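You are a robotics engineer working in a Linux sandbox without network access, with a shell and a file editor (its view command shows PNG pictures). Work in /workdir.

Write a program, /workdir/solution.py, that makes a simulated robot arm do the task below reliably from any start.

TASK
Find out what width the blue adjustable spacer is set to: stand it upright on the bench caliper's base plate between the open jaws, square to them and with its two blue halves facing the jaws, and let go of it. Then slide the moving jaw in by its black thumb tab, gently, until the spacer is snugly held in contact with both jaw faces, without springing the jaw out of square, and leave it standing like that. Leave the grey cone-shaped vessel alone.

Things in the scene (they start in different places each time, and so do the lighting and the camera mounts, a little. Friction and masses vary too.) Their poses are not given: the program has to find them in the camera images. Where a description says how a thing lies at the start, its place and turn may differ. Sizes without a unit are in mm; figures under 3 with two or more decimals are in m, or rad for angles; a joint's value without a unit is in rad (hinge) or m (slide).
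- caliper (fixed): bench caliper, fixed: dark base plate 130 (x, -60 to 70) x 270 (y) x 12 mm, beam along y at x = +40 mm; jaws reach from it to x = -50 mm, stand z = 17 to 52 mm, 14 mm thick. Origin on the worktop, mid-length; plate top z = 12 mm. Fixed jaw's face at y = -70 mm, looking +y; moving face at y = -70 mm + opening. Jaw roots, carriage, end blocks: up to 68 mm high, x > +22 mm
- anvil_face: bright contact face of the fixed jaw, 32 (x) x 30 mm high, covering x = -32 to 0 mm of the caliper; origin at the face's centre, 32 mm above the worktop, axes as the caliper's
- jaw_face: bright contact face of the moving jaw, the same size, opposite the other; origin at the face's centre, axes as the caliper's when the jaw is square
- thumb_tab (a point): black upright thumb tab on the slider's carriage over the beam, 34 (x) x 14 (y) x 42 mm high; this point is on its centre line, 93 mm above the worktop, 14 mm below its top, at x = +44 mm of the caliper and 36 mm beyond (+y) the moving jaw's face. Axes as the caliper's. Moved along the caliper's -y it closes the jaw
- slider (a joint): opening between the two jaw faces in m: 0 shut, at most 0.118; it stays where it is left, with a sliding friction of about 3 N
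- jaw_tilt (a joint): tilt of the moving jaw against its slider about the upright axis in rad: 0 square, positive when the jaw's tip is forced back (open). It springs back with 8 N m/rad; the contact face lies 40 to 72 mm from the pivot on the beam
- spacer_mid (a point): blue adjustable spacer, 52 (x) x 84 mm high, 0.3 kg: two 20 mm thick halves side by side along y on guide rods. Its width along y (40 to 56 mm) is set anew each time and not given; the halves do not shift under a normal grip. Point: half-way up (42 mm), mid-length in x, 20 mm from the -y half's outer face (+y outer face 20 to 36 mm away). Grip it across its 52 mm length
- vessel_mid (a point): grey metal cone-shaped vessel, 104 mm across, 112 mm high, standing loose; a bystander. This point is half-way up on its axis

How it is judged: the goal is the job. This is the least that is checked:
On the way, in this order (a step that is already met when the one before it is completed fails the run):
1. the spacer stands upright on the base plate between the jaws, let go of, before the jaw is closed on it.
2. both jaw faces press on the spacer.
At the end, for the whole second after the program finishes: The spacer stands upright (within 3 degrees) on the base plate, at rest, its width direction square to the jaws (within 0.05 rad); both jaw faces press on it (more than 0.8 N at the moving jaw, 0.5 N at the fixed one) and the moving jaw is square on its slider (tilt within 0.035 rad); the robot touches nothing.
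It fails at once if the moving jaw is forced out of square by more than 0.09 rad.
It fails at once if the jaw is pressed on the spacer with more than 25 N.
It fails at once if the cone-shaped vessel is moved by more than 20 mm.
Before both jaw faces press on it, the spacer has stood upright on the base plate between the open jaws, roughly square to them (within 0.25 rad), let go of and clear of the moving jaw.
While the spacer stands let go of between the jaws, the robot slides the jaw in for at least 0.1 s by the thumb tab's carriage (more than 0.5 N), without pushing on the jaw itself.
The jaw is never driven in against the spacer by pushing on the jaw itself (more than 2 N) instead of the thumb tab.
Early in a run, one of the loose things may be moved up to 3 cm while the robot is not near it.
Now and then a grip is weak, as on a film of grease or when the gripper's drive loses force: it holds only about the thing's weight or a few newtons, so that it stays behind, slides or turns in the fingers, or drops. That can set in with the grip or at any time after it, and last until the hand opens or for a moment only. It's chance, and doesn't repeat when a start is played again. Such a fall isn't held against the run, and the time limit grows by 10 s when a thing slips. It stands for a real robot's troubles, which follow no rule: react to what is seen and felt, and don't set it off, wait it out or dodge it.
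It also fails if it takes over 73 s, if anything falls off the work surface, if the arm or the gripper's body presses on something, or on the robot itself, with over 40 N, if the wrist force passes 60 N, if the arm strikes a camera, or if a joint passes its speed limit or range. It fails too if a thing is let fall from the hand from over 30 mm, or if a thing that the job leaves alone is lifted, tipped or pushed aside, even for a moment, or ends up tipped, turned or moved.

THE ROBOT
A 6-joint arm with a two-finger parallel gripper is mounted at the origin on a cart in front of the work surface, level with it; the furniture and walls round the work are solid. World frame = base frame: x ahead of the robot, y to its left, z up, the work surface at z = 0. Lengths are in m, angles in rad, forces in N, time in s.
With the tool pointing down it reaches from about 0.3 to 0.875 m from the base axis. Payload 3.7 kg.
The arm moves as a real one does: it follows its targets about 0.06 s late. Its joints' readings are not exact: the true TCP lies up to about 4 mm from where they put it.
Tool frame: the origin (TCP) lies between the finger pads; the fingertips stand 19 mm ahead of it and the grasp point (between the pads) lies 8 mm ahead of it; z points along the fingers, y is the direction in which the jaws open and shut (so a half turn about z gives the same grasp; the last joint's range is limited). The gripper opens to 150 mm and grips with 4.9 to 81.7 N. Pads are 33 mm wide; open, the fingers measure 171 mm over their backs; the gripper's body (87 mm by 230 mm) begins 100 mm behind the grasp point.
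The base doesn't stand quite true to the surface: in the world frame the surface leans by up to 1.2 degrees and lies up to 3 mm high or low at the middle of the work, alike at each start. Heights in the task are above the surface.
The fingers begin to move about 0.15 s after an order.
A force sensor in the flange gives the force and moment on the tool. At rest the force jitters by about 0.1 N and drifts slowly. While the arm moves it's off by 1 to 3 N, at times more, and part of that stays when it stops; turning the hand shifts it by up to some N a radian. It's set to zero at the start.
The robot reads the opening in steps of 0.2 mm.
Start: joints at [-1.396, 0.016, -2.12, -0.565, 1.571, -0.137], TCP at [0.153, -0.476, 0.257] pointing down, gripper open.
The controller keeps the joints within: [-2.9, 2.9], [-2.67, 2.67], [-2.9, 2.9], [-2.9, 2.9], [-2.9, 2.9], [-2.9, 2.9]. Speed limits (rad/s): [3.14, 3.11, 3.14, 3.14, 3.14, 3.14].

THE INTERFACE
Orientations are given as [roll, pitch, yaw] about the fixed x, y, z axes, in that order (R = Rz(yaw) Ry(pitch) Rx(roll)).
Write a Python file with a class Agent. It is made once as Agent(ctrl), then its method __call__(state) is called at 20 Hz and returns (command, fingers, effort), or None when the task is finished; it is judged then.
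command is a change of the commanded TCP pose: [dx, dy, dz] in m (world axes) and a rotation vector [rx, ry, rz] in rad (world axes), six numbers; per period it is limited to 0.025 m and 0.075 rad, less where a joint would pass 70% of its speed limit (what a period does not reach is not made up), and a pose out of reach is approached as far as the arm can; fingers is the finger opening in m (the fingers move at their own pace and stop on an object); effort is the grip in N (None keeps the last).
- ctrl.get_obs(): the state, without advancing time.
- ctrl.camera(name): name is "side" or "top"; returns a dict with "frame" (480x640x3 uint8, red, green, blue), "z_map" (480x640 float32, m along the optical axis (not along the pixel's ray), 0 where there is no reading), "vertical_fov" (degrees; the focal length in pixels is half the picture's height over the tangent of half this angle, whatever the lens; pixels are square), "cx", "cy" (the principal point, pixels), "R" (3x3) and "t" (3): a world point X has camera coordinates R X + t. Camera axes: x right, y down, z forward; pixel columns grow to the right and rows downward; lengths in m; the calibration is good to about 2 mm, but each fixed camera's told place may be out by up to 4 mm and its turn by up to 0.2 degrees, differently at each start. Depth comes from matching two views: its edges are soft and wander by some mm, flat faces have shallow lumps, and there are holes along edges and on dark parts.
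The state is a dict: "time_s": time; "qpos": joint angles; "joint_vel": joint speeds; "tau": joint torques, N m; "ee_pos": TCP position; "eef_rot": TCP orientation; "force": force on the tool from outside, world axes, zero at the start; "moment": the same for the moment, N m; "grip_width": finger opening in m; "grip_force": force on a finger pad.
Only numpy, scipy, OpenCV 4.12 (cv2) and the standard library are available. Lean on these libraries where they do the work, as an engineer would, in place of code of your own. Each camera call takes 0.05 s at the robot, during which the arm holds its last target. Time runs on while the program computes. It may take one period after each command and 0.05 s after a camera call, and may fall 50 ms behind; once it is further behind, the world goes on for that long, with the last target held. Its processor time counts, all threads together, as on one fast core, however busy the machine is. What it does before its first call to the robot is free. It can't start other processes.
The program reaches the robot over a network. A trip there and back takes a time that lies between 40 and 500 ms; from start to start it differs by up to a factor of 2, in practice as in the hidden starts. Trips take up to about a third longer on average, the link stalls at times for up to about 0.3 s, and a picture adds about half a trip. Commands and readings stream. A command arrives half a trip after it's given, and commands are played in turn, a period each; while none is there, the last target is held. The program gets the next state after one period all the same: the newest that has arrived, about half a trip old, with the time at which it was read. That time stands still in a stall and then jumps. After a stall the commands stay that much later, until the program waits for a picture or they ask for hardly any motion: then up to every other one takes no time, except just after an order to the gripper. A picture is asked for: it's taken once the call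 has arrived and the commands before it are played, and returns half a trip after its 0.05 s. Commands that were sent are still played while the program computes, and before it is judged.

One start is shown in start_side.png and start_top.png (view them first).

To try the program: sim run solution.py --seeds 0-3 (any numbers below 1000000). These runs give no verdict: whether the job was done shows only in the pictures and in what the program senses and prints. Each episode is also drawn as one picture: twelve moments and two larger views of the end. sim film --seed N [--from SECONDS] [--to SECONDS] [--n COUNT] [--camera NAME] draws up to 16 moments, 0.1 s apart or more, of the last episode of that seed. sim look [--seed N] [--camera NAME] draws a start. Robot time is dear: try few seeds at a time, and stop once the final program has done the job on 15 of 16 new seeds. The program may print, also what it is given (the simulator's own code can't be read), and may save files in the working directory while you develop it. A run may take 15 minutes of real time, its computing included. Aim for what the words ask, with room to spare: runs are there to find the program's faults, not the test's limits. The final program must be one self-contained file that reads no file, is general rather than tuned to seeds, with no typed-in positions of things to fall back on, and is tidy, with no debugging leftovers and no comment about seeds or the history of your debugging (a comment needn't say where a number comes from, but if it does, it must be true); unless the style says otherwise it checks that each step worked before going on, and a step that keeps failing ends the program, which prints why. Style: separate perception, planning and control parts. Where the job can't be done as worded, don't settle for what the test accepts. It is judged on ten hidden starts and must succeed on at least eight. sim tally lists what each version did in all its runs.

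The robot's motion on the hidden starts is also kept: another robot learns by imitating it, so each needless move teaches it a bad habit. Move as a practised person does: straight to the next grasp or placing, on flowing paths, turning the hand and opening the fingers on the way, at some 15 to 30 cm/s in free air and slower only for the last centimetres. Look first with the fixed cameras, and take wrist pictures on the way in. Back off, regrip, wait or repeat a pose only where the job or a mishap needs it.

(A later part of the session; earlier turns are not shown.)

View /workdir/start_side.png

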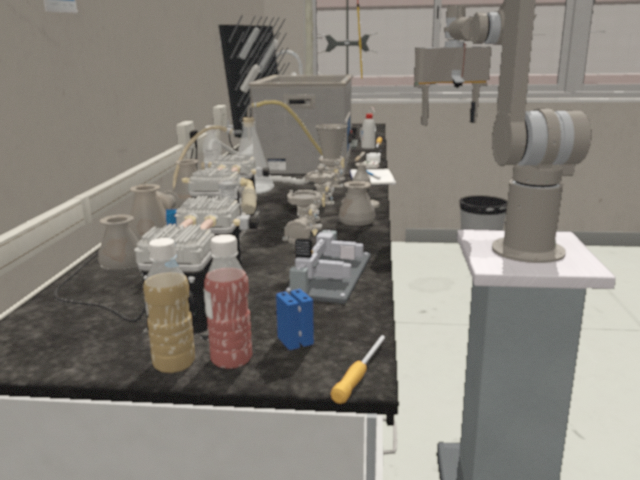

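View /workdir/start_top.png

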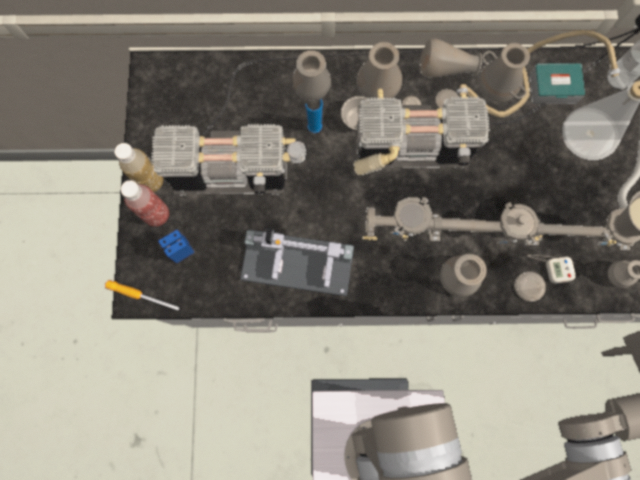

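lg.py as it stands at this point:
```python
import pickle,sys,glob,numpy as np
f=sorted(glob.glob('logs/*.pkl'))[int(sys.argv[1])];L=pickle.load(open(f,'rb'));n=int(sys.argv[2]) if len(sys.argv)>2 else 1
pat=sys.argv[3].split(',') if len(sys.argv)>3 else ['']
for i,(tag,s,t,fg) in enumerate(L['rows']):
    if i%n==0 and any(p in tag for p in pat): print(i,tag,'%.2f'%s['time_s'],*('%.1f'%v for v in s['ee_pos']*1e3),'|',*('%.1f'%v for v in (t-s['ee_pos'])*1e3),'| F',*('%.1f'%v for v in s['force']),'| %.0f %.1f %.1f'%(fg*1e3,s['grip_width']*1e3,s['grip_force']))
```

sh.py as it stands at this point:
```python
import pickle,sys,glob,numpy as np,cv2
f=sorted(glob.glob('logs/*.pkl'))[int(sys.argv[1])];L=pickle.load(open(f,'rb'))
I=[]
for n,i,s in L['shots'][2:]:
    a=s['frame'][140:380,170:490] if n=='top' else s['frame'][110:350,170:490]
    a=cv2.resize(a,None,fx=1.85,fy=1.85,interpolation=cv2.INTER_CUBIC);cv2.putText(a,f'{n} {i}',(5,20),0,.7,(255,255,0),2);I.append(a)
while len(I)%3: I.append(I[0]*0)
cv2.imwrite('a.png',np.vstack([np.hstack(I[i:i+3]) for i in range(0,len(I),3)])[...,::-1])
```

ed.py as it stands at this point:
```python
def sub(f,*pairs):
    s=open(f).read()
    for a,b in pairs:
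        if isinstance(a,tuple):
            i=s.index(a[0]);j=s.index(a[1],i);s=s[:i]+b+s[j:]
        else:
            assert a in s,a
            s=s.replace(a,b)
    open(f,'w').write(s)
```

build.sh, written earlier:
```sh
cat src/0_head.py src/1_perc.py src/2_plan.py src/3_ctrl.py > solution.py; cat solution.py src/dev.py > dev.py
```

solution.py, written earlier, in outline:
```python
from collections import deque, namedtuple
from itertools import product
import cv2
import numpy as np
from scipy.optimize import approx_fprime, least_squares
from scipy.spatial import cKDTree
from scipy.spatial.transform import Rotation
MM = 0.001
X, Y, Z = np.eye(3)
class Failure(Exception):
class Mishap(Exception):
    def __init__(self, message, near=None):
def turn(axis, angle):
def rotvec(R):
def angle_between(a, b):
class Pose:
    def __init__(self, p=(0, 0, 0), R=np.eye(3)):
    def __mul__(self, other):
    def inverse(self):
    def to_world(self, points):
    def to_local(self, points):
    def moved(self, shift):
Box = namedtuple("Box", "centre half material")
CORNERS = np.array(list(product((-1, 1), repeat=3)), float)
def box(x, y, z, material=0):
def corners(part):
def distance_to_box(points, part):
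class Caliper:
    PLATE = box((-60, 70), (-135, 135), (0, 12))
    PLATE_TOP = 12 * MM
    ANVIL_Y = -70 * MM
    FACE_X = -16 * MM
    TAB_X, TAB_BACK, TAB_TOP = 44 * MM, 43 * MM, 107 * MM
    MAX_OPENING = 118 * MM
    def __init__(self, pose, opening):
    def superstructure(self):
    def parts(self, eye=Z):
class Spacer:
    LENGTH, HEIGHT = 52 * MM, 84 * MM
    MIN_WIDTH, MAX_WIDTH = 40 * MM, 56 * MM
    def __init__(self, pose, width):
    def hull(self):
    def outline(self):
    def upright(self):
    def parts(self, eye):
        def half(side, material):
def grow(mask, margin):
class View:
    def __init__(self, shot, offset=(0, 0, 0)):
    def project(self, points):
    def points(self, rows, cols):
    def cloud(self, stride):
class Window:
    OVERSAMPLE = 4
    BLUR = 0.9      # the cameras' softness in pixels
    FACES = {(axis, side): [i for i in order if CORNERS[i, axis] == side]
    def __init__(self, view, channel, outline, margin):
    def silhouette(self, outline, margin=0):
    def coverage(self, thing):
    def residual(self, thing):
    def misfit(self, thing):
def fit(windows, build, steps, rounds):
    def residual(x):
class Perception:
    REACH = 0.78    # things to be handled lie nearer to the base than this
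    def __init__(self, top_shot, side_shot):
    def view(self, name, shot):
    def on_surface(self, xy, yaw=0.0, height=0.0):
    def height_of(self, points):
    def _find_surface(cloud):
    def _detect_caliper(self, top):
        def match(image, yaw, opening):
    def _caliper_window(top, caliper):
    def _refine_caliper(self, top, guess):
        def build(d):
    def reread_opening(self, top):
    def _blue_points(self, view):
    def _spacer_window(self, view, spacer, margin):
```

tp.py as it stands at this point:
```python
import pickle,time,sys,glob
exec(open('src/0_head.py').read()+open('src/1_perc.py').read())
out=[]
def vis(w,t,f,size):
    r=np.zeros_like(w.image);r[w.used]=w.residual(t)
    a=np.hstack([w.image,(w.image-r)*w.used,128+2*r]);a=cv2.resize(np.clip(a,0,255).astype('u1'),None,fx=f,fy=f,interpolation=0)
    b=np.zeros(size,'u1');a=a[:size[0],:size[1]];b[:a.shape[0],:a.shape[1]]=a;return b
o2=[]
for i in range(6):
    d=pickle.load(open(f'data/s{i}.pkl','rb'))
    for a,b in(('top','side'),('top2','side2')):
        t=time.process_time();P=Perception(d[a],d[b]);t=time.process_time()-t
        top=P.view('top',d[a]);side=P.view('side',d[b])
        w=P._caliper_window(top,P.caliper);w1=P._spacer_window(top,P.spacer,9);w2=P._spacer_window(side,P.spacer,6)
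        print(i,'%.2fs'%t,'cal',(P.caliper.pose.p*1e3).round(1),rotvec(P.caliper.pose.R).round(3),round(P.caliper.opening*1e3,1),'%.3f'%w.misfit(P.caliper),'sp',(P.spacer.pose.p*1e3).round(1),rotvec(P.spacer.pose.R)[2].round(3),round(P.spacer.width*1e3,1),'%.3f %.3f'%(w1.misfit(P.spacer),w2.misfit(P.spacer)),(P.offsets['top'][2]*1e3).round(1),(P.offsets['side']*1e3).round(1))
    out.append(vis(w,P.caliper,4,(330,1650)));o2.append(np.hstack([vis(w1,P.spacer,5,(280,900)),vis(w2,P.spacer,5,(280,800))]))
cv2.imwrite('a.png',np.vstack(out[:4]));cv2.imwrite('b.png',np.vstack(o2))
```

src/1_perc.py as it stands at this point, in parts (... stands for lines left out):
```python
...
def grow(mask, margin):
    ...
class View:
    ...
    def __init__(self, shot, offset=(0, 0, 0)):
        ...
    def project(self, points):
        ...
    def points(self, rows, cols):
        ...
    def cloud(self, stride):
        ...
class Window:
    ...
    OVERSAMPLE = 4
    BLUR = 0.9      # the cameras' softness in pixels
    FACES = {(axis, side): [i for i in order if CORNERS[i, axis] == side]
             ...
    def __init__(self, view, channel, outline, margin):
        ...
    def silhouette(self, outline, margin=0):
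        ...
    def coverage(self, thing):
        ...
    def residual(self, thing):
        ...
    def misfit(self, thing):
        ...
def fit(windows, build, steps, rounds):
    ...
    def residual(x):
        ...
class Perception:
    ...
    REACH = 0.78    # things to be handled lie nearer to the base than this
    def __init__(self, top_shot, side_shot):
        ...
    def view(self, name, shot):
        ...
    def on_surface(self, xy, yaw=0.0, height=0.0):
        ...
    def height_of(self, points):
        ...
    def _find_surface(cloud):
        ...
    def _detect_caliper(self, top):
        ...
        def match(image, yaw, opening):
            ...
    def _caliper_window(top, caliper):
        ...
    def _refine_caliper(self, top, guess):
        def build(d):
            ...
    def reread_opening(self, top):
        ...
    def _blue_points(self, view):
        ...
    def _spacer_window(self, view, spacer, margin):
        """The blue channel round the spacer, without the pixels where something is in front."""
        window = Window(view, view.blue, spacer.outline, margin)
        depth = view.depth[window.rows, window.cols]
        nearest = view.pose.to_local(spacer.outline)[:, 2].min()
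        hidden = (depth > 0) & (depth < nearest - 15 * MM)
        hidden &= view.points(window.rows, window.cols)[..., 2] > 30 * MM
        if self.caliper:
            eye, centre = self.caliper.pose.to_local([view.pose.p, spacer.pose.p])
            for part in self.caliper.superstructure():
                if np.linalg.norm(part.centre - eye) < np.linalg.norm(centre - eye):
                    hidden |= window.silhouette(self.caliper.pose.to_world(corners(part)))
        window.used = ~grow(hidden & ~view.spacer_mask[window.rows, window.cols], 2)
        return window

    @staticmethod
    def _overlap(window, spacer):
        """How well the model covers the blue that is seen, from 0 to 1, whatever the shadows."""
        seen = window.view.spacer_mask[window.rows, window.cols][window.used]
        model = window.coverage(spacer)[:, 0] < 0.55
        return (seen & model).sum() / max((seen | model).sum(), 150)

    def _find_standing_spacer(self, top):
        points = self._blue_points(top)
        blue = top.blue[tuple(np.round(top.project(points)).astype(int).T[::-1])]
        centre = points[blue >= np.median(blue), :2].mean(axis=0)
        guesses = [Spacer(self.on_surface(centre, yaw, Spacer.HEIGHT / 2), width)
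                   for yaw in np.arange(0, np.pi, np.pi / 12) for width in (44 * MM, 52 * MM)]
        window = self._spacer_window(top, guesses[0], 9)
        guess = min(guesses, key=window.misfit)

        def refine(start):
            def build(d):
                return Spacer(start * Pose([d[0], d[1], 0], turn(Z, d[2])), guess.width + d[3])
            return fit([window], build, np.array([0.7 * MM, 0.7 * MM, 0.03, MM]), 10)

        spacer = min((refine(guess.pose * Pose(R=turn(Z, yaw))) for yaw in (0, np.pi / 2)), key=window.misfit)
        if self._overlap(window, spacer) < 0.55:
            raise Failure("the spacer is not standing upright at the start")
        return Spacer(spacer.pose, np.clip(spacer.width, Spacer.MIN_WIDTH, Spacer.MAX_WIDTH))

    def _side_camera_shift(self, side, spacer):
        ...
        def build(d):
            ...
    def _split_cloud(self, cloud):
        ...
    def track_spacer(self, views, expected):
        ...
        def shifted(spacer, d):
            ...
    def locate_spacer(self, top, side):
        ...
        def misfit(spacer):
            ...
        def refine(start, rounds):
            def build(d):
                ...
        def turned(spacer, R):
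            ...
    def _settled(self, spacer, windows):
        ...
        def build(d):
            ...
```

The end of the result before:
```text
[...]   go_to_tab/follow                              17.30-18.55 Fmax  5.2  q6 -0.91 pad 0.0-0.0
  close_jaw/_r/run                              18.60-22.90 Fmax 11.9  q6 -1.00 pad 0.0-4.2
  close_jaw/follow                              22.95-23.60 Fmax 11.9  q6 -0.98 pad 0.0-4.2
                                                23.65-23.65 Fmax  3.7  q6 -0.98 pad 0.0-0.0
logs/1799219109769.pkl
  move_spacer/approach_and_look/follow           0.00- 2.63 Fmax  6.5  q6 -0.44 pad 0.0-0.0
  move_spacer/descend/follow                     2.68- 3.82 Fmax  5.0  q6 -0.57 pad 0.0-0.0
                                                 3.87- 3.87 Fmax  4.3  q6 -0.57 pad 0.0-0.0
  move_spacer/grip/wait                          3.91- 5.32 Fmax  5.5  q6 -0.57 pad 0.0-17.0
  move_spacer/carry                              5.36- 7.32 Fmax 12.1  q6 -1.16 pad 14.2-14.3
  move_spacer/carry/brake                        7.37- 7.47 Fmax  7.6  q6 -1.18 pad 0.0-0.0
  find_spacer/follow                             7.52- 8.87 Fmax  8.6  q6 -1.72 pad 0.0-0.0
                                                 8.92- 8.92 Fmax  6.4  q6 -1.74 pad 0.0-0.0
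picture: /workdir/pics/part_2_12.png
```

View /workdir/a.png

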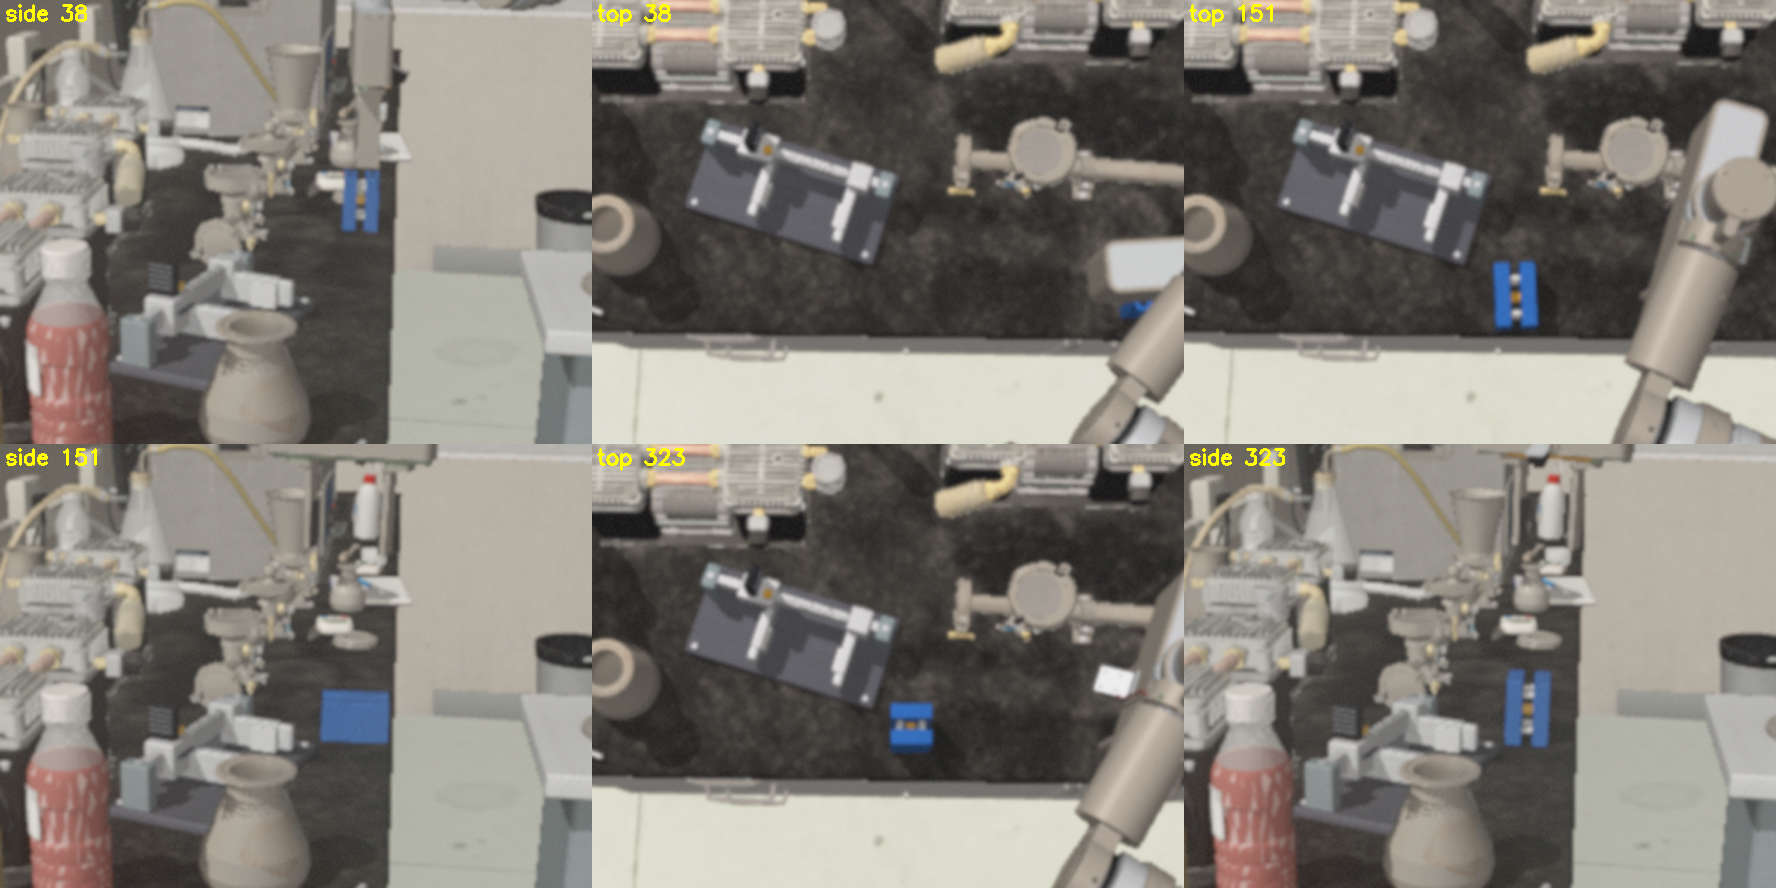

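```bash
cd /workdir; python3 lg.py -1 2 descend,grip | cut -c1-130; python3 sh.py -1; cp a.png b.png; python3 sh.py -2; cat > t9.py <<'E'
from solution import *
import solution,pickle,glob
L=pickle.load(open('logs/1799219024455.pkl','rb'));sh=L['shots'];S=Perception(sh[0][2],sh[1][2]);print(S.spacer.width)
_f=solution.fit
def f(w,b,s,r):
    x=_f(w,b,s,r);print((x.pose.p*1e3).round(0),x.pose.R[2].round(2),x.pose.R[:,2].round(2),[round(float(k.misfit(x)),4) for k in w],[round(float(S._overlap(k,x)),2) for k in w]);return x
solution.fit=f
for k in(4,6):
    t=S.view('top',sh[k][2]);p=S._blue_points(t);print(len(p),np.percentile(p[:,2],[10,50,90]))
    try:S.locate_spacer(t,S.view('side',sh[k+1][2]))
    except Failure as e:print(e)
E
python3 t9.py
```

View /workdir/a.png

View /workdir/b.png

```text
42 move_spacer/descend/follow 3.12 458.0 -149.3 130.6 | -0.5 -3.5 -0.4 | F 2.0 -3.2 0.7 | 96 95.9 0.0
44 move_spacer/descend/follow 3.21 458.0 -150.1 130.7 | -2.1 -12.3 -0.4 | F 2.6 -2.8 0.5 | 96 95.9 0.0
46 move_spacer/descend/follow 3.32 457.4 -156.0 131.5 | -2.8 -13.7 -3.8 | F 1.7 -2.2 -0.2 | 96 95.9 0.0
48 move_spacer/descend/follow 3.42 456.0 -165.7 131.6 | -2.5 -9.2 -14.3 | F 1.6 -3.6 -0.6 | 96 95.9 0.0
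50 move_spacer/descend/follow 3.52 455.9 -173.4 128.3 | -2.7 -4.0 -23.6 | F 1.7 -2.7 1.2 | 96 95.9 0.0
52 move_spacer/descend/follow 3.62 455.4 -178.0 117.1 | -2.5 -0.5 -25.0 | F 2.5 -3.5 0.6 | 96 95.9 0.0
54 move_spacer/descend/follow 3.71 454.1 -179.4 103.9 | -1.3 0.4 -21.9 | F 1.3 -3.2 -0.5 | 96 95.9 0.0
56 move_spacer/descend/follow 3.82 453.6 -180.0 89.7 | -0.8 1.0 -11.1 | F 1.9 -3.3 0.9 | 96 95.9 0.0
58 move_spacer/grip/wait 3.91 452.8 -179.7 80.7 | 0.0 0.8 -2.1 | F 2.3 -3.6 -0.1 | 32 95.9 0.0
60 move_spacer/grip/wait 4.02 452.6 -179.7 78.1 | 0.2 0.7 0.4 | F 2.6 -3.7 0.4 | 32 95.9 0.0
62 move_spacer/grip/wait 4.12 453.0 -179.9 78.9 | -0.2 0.9 -0.4 | F 2.5 -3.7 0.4 | 32 94.0 0.0
64 move_spacer/grip/wait 4.22 453.2 -180.0 79.4 | -0.4 1.0 -0.9 | F 2.2 -3.4 0.2 | 32 79.6 0.0
66 move_spacer/grip/wait 4.32 453.1 -179.9 79.4 | -0.3 0.9 -0.8 | F 2.3 -3.4 0.5 | 32 62.3 0.0
68 move_spacer/grip/wait 4.42 453.0 -179.8 79.3 | -0.2 0.8 -0.8 | F 2.1 -4.7 0.8 | 32 54.0 14.3
70 move_spacer/grip/wait 4.52 453.1 -179.6 79.3 | -0.3 0.6 -0.8 | F 2.4 -4.7 0.8 | 32 54.0 14.3
72 move_spacer/grip/wait 4.62 453.1 -179.5 79.3 | -0.3 0.5 -0.8 | F 2.3 -4.3 0.9 | 32 54.0 14.3
74 move_spacer/grip/wait 4.72 453.1 -179.4 79.3 | -0.3 0.5 -0.8 | F 2.1 -4.8 0.9 | 32 54.0 14.3
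76 move_spacer/grip/wait 4.82 453.1 -179.4 79.3 | -0.3 0.4 -0.8 | F 2.5 -4.7 1.1 | 32 54.0 14.3
78 move_spacer/grip/wait 4.92 453.1 -179.4 79.3 | -0.3 0.4 -0.8 | F 2.3 -4.6 0.9 | 32 54.0 14.3
80 move_spacer/grip/wait 5.02 453.1 -179.4 79.3 | -0.3 0.4 -0.8 | F 2.3 -4.4 0.9 | 32 54.0 14.3
82 move_spacer/grip/wait 5.12 453.1 -179.4 79.3 | -0.3 0.4 -0.8 | F 2.4 -4.6 0.9 | 32 54.0 14.3
84 move_spacer/grip/wait 5.22 453.1 -179.4 79.3 | -0.3 0.4 -0.8 | F 2.4 -4.8 1.2 | 32 54.0 14.3
86 move_spacer/grip/wait 5.32 453.1 -179.3 79.3 | -0.3 0.4 -0.8 | F 2.4 -4.7 1.0 | 32 54.0 14.3
0.05395817013568939
686 [0.01865682 0.03982814 0.05036088]
[380.  62.  28.] [-1.   -0.03 -0.  ] [ 1.    0.03 -0.  ] [0.0492, 0.1494] [0.8, 0.81]
[378.  60.  27.] [0.   1.   0.02] [1.   0.03 0.02] [0.2419, 0.2391] [0.7, 0.75]
[382.  62.  29.] [-1.   -0.01 -0.03] [ 1.    0.04 -0.03] [0.0805, 0.0971] [0.78, 0.85]
[384.  61.  30.] [-1.    0.09 -0.02] [-1.   -0.02 -0.02] [0.1273, 0.0549] [0.72, 0.85]
[385.  61.  28.] [ 0.06  1.   -0.02] [ 1.    0.06 -0.02] [0.3391, 0.0621] [0.64, 0.88]
[382.  62.  29.] [-1.   -0.01 -0.03] [ 1.    0.04 -0.03] [0.0991, 0.1316] [0.78, 0.85]
[386.  61.  28.] [ 0.05  1.   -0.02] [ 1.    0.06 -0.02] [0.4208, 0.0845] [0.64, 0.89]
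[382.  62.  29.] [-1.    0.01  0.03] [-1.   -0.04  0.03] [0.1005, 0.1322] [0.78, 0.85]
[385.  60.  28.] [-0.    1.   -0.01] [-1.   -0.07 -0.01] [0.4114, 0.1059] [0.62, 0.87]
[382.  62.  26.] [-1.   -0.01 -0.01] [ 1.    0.04 -0.01] [0.0925, 0.1728] [0.78, 0.81]
493 [0.03169994 0.07342889 0.08524104]
[395.  76.  44.] [-0.06 -0.    1.  ] [0.01 0.05 1.  ] [0.2745, 0.0926] [0.61, 0.59]
[394.  80.  45.] [ 0.02 -0.01  1.  ] [-0.01 -0.02  1.  ] [0.3163, 0.2061] [0.59, 0.49]
[400.  79.  44.] [0.03 0.06 1.  ] [ 0.06 -0.03  1.  ] [0.197, 0.04] [0.58, 0.77]
[394.  77.  43.] [0.05 0.07 1.  ] [ 0.01 -0.09  1.  ] [0.4308, 0.2942] [0.55, 0.53]
[396.  83.  51.] [-0.03  0.18  0.98] [0.04 0.18 0.98] [0.3815, 0.3088] [0.55, 0.55]
[401.  78.  44.] [0.   0.07 1.  ] [ 0.07 -0.    1.  ] [0.186, 0.0702] [0.54, 0.81]
[401.  78.  44.] [0.06 0.   1.  ] [0.06 0.   1.  ] [0.4505, 0.3666] [0.5, 0.68]
[401.  78.  44.] [ 0.02 -0.08 -1.  ] [-0.08  0.02 -1.  ] [0.1884, 0.0755] [0.54, 0.79]
[401.  78.  43.] [-0.06 -0.11 -0.99] [-0.05  0.11 -0.99] [0.4563, 0.3353] [0.5, 0.67]
the spacer's pose cannot be made out
```

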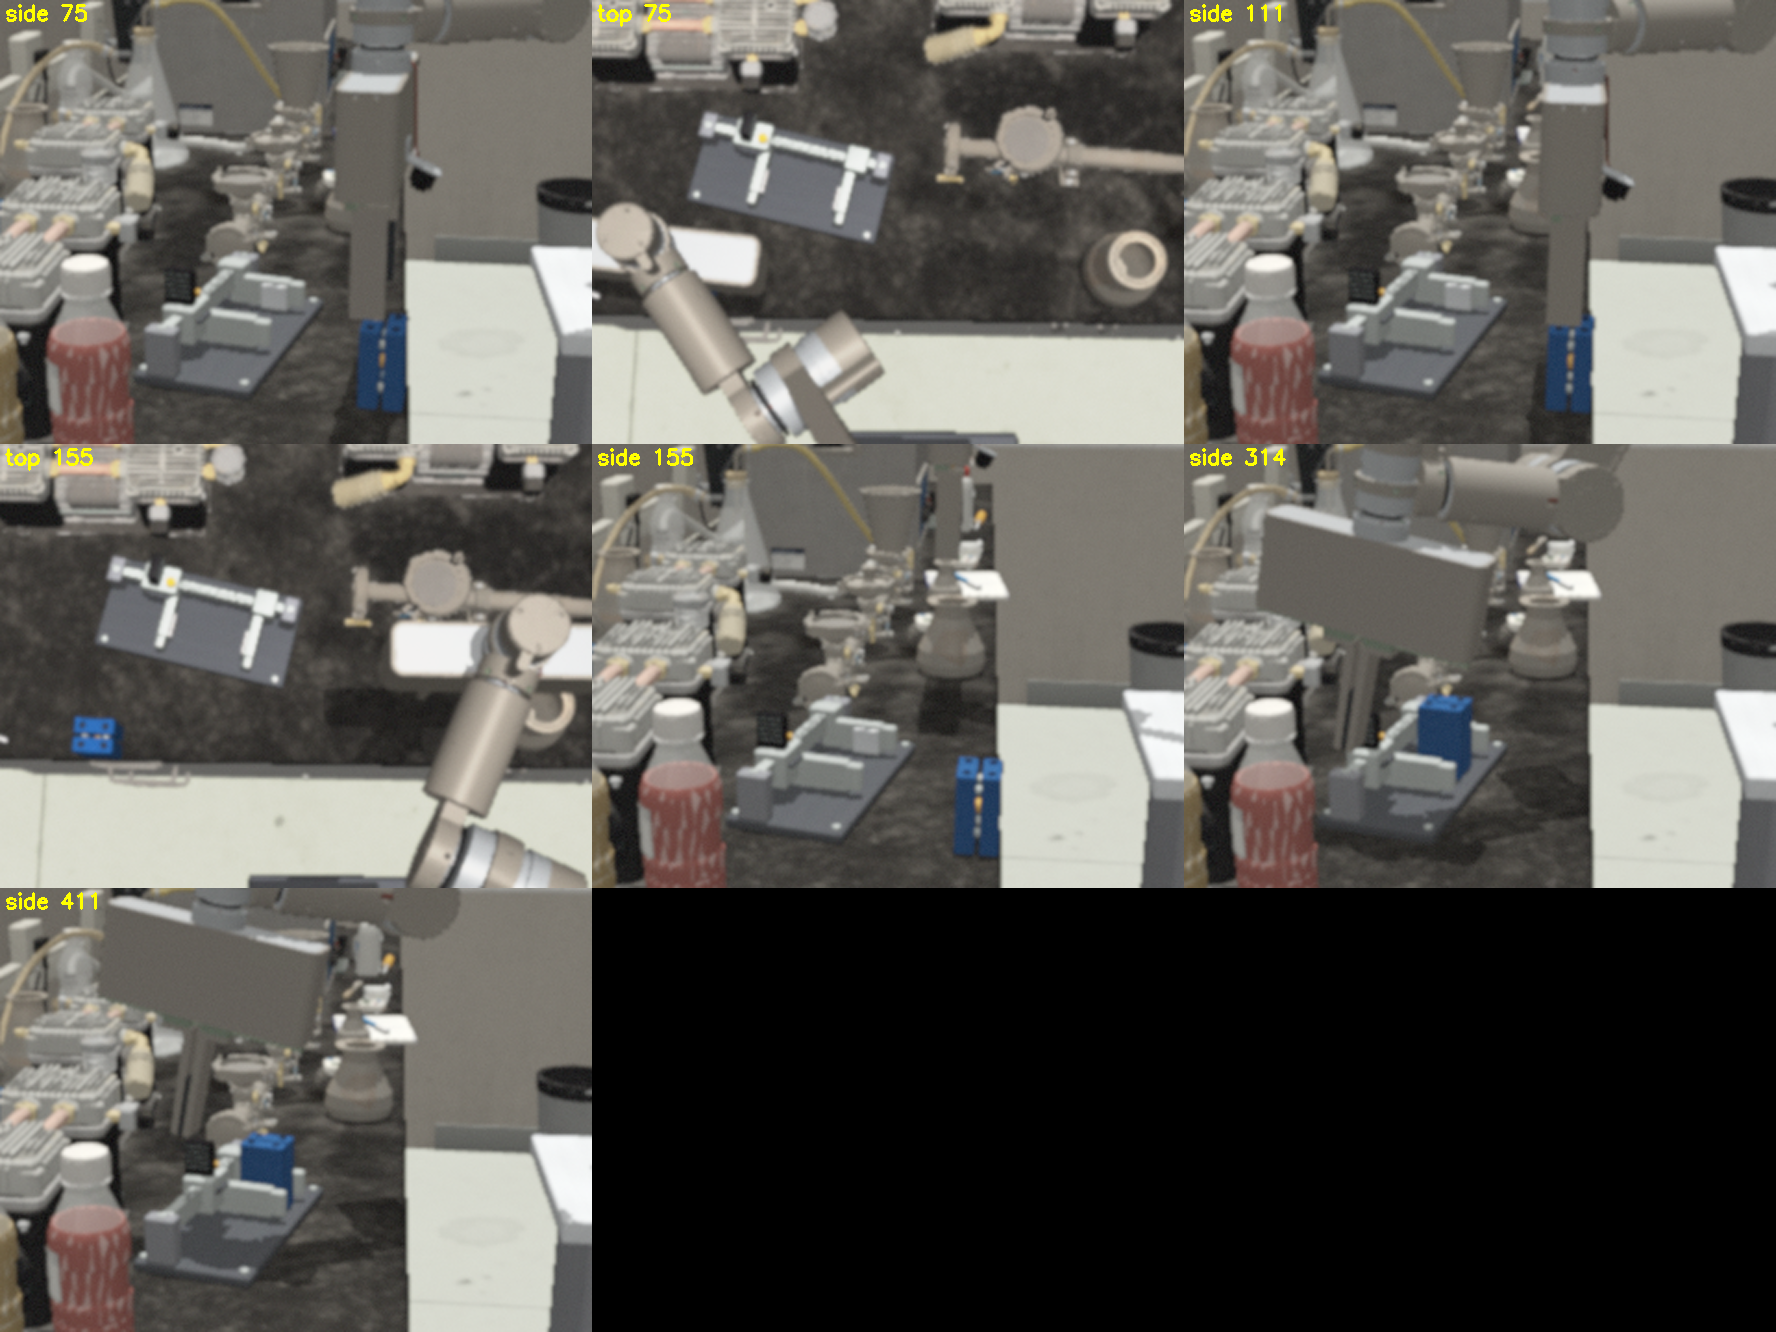

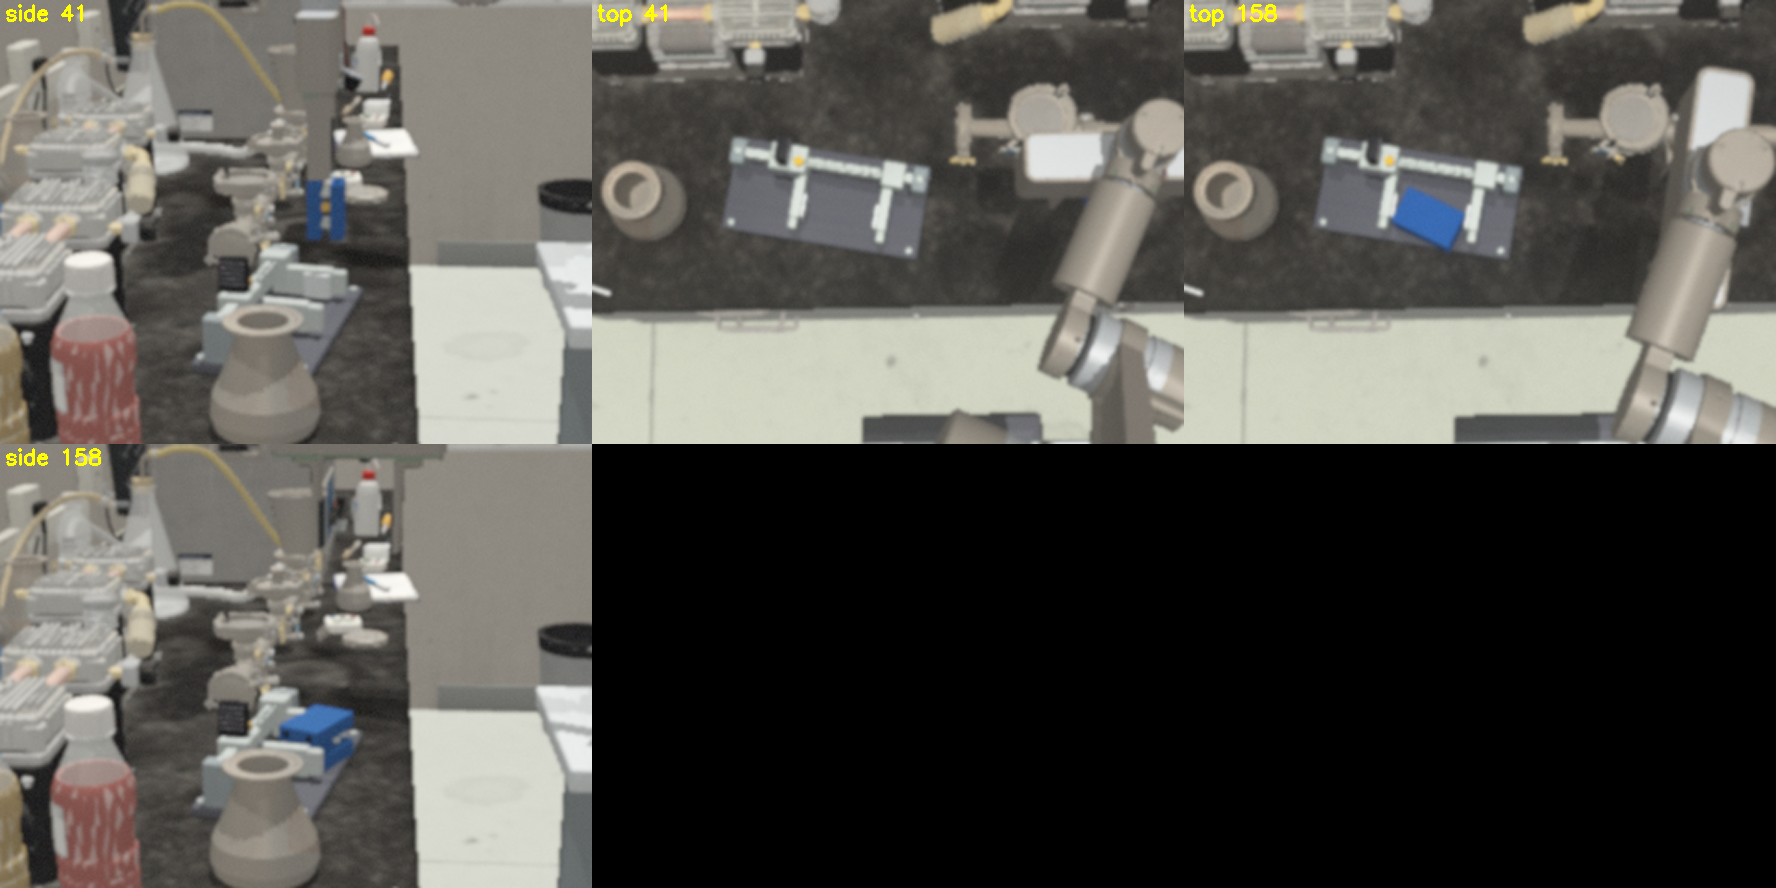

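```bash
cd /workdir; python3 - <<'E'
from ed import sub
sub('src/1_perc.py',
(('        """How well the model covers','\n    def _find_standing'),'''        """How well the model and the blue that is seen agree, from 0 to 1, whatever the shadows."""
        seen, model = window.view.spacer_mask[window.rows, window.cols] & window.used, window.used.copy()
        model[window.used] = window.coverage(spacer)[:, 0] < 0.4
        agreeing = (seen & grow(model, 1)) | (model & grow(seen, 1))
        return agreeing.sum() / max((seen | model).sum(), 150)
'''),("nearest - 15 * MM","nearest - 10 * MM"))
E
sh build.sh; cat > t10.py <<'E'
from solution import *
import solution,pickle,glob
def vis(w,t):
    r=np.zeros_like(w.image);r[w.used]=w.residual(t)
    a=np.hstack([w.image,(w.image-r)*w.used,w.view.spacer_mask[w.rows,w.cols]*200]);a=cv2.resize(np.clip(a*1.5,0,255).astype('u1'),None,fx=5,fy=5,interpolation=0)
    b=np.zeros((330,900),'u1');a=a[:330,:900];b[:a.shape[0],:a.shape[1]]=a;return b
out=[]
for fn,k in(('1799219024455',4),('1799219024455',6),('1799219064523',5),('1799219109769',4),('1799218493230',3)):
    L=pickle.load(open(f'logs/{fn}.pkl','rb'));sh=L['shots'];S=Perception(sh[0][2],sh[1][2])
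    t=S.view('top',sh[k][2]);s=S.view('side',sh[k+1][2]);f=S.locate_spacer(t,s)
    w=[S._spacer_window(v,f,8) for v in(t,s)]
    print(fn,S.offsets['side'].round(4),(f.pose.p*1e3).round(1),f.pose.R.round(2).tolist(),'init yaw',rotvec(S.spacer.pose.R)[2].round(3),rotvec(f.pose.R)[2].round(3),[(round(float(x.misfit(f)),3),round(S._overlap(x,f),2)) for x in w],'grip',[r[1]['grip_width'] for r in L['rows'] if 'carry' in r[0]][1])
    out.append(np.hstack([vis(x,f) for x in w]))
cv2.imwrite('a.png',np.vstack(out))
E
python3 t10.py
```

View /workdir/a.png

```text
1799219024455 [0. 0. 0.] [382.1  61.9  26.1] [[-0.01, -0.04, 1.0], [-0.01, 1.0, 0.04], [-1.0, -0.01, -0.01]] init yaw 1.637 0.027 [(0.093, np.float64(0.93)), (0.173, np.float64(0.91))] grip 0.052514
1799219024455 [0. 0. 0.] [402.1  77.9  41.8] [[-0.01, -1.0, 0.01], [1.0, -0.01, 0.01], [-0.01, 0.01, 1.0]] init yaw 1.637 1.582 [(0.291, np.float64(0.69)), (0.026, np.float64(1.0))] grip 0.052514
1799219064523 [ 0.0004  0.0005 -0.0016] [356.5 363.4  39.7] [[0.02, -1.0, 0.0], [1.0, 0.02, 0.01], [-0.01, 0.0, 1.0]] init yaw 1.469 1.548 [(0.019, np.float64(1.0)), (0.06, np.float64(0.98))] grip 0.052731
1799219109769 [ 0.0013  0.0006 -0.0015] [442.7 181.1  37.2] [[-0.89, 0.0, 0.45], [0.45, 0.01, 0.89], [-0.0, 1.0, -0.01]] init yaw 1.558 1.952 [(0.006, np.float64(1.0)), (0.021, np.float64(0.99))] grip 0.054033
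1799218493230 [-0.0011 -0.0001 -0.    ] [356.1 -84.2  25.1] [[-0.84, -0.0, -0.55], [0.55, -0.01, -0.84], [-0.0, -1.0, 0.01]] init yaw -0.006 1.9 [(0.074, np.float64(0.99)), (0.055, np.float64(1.0))] grip 0.051863
```

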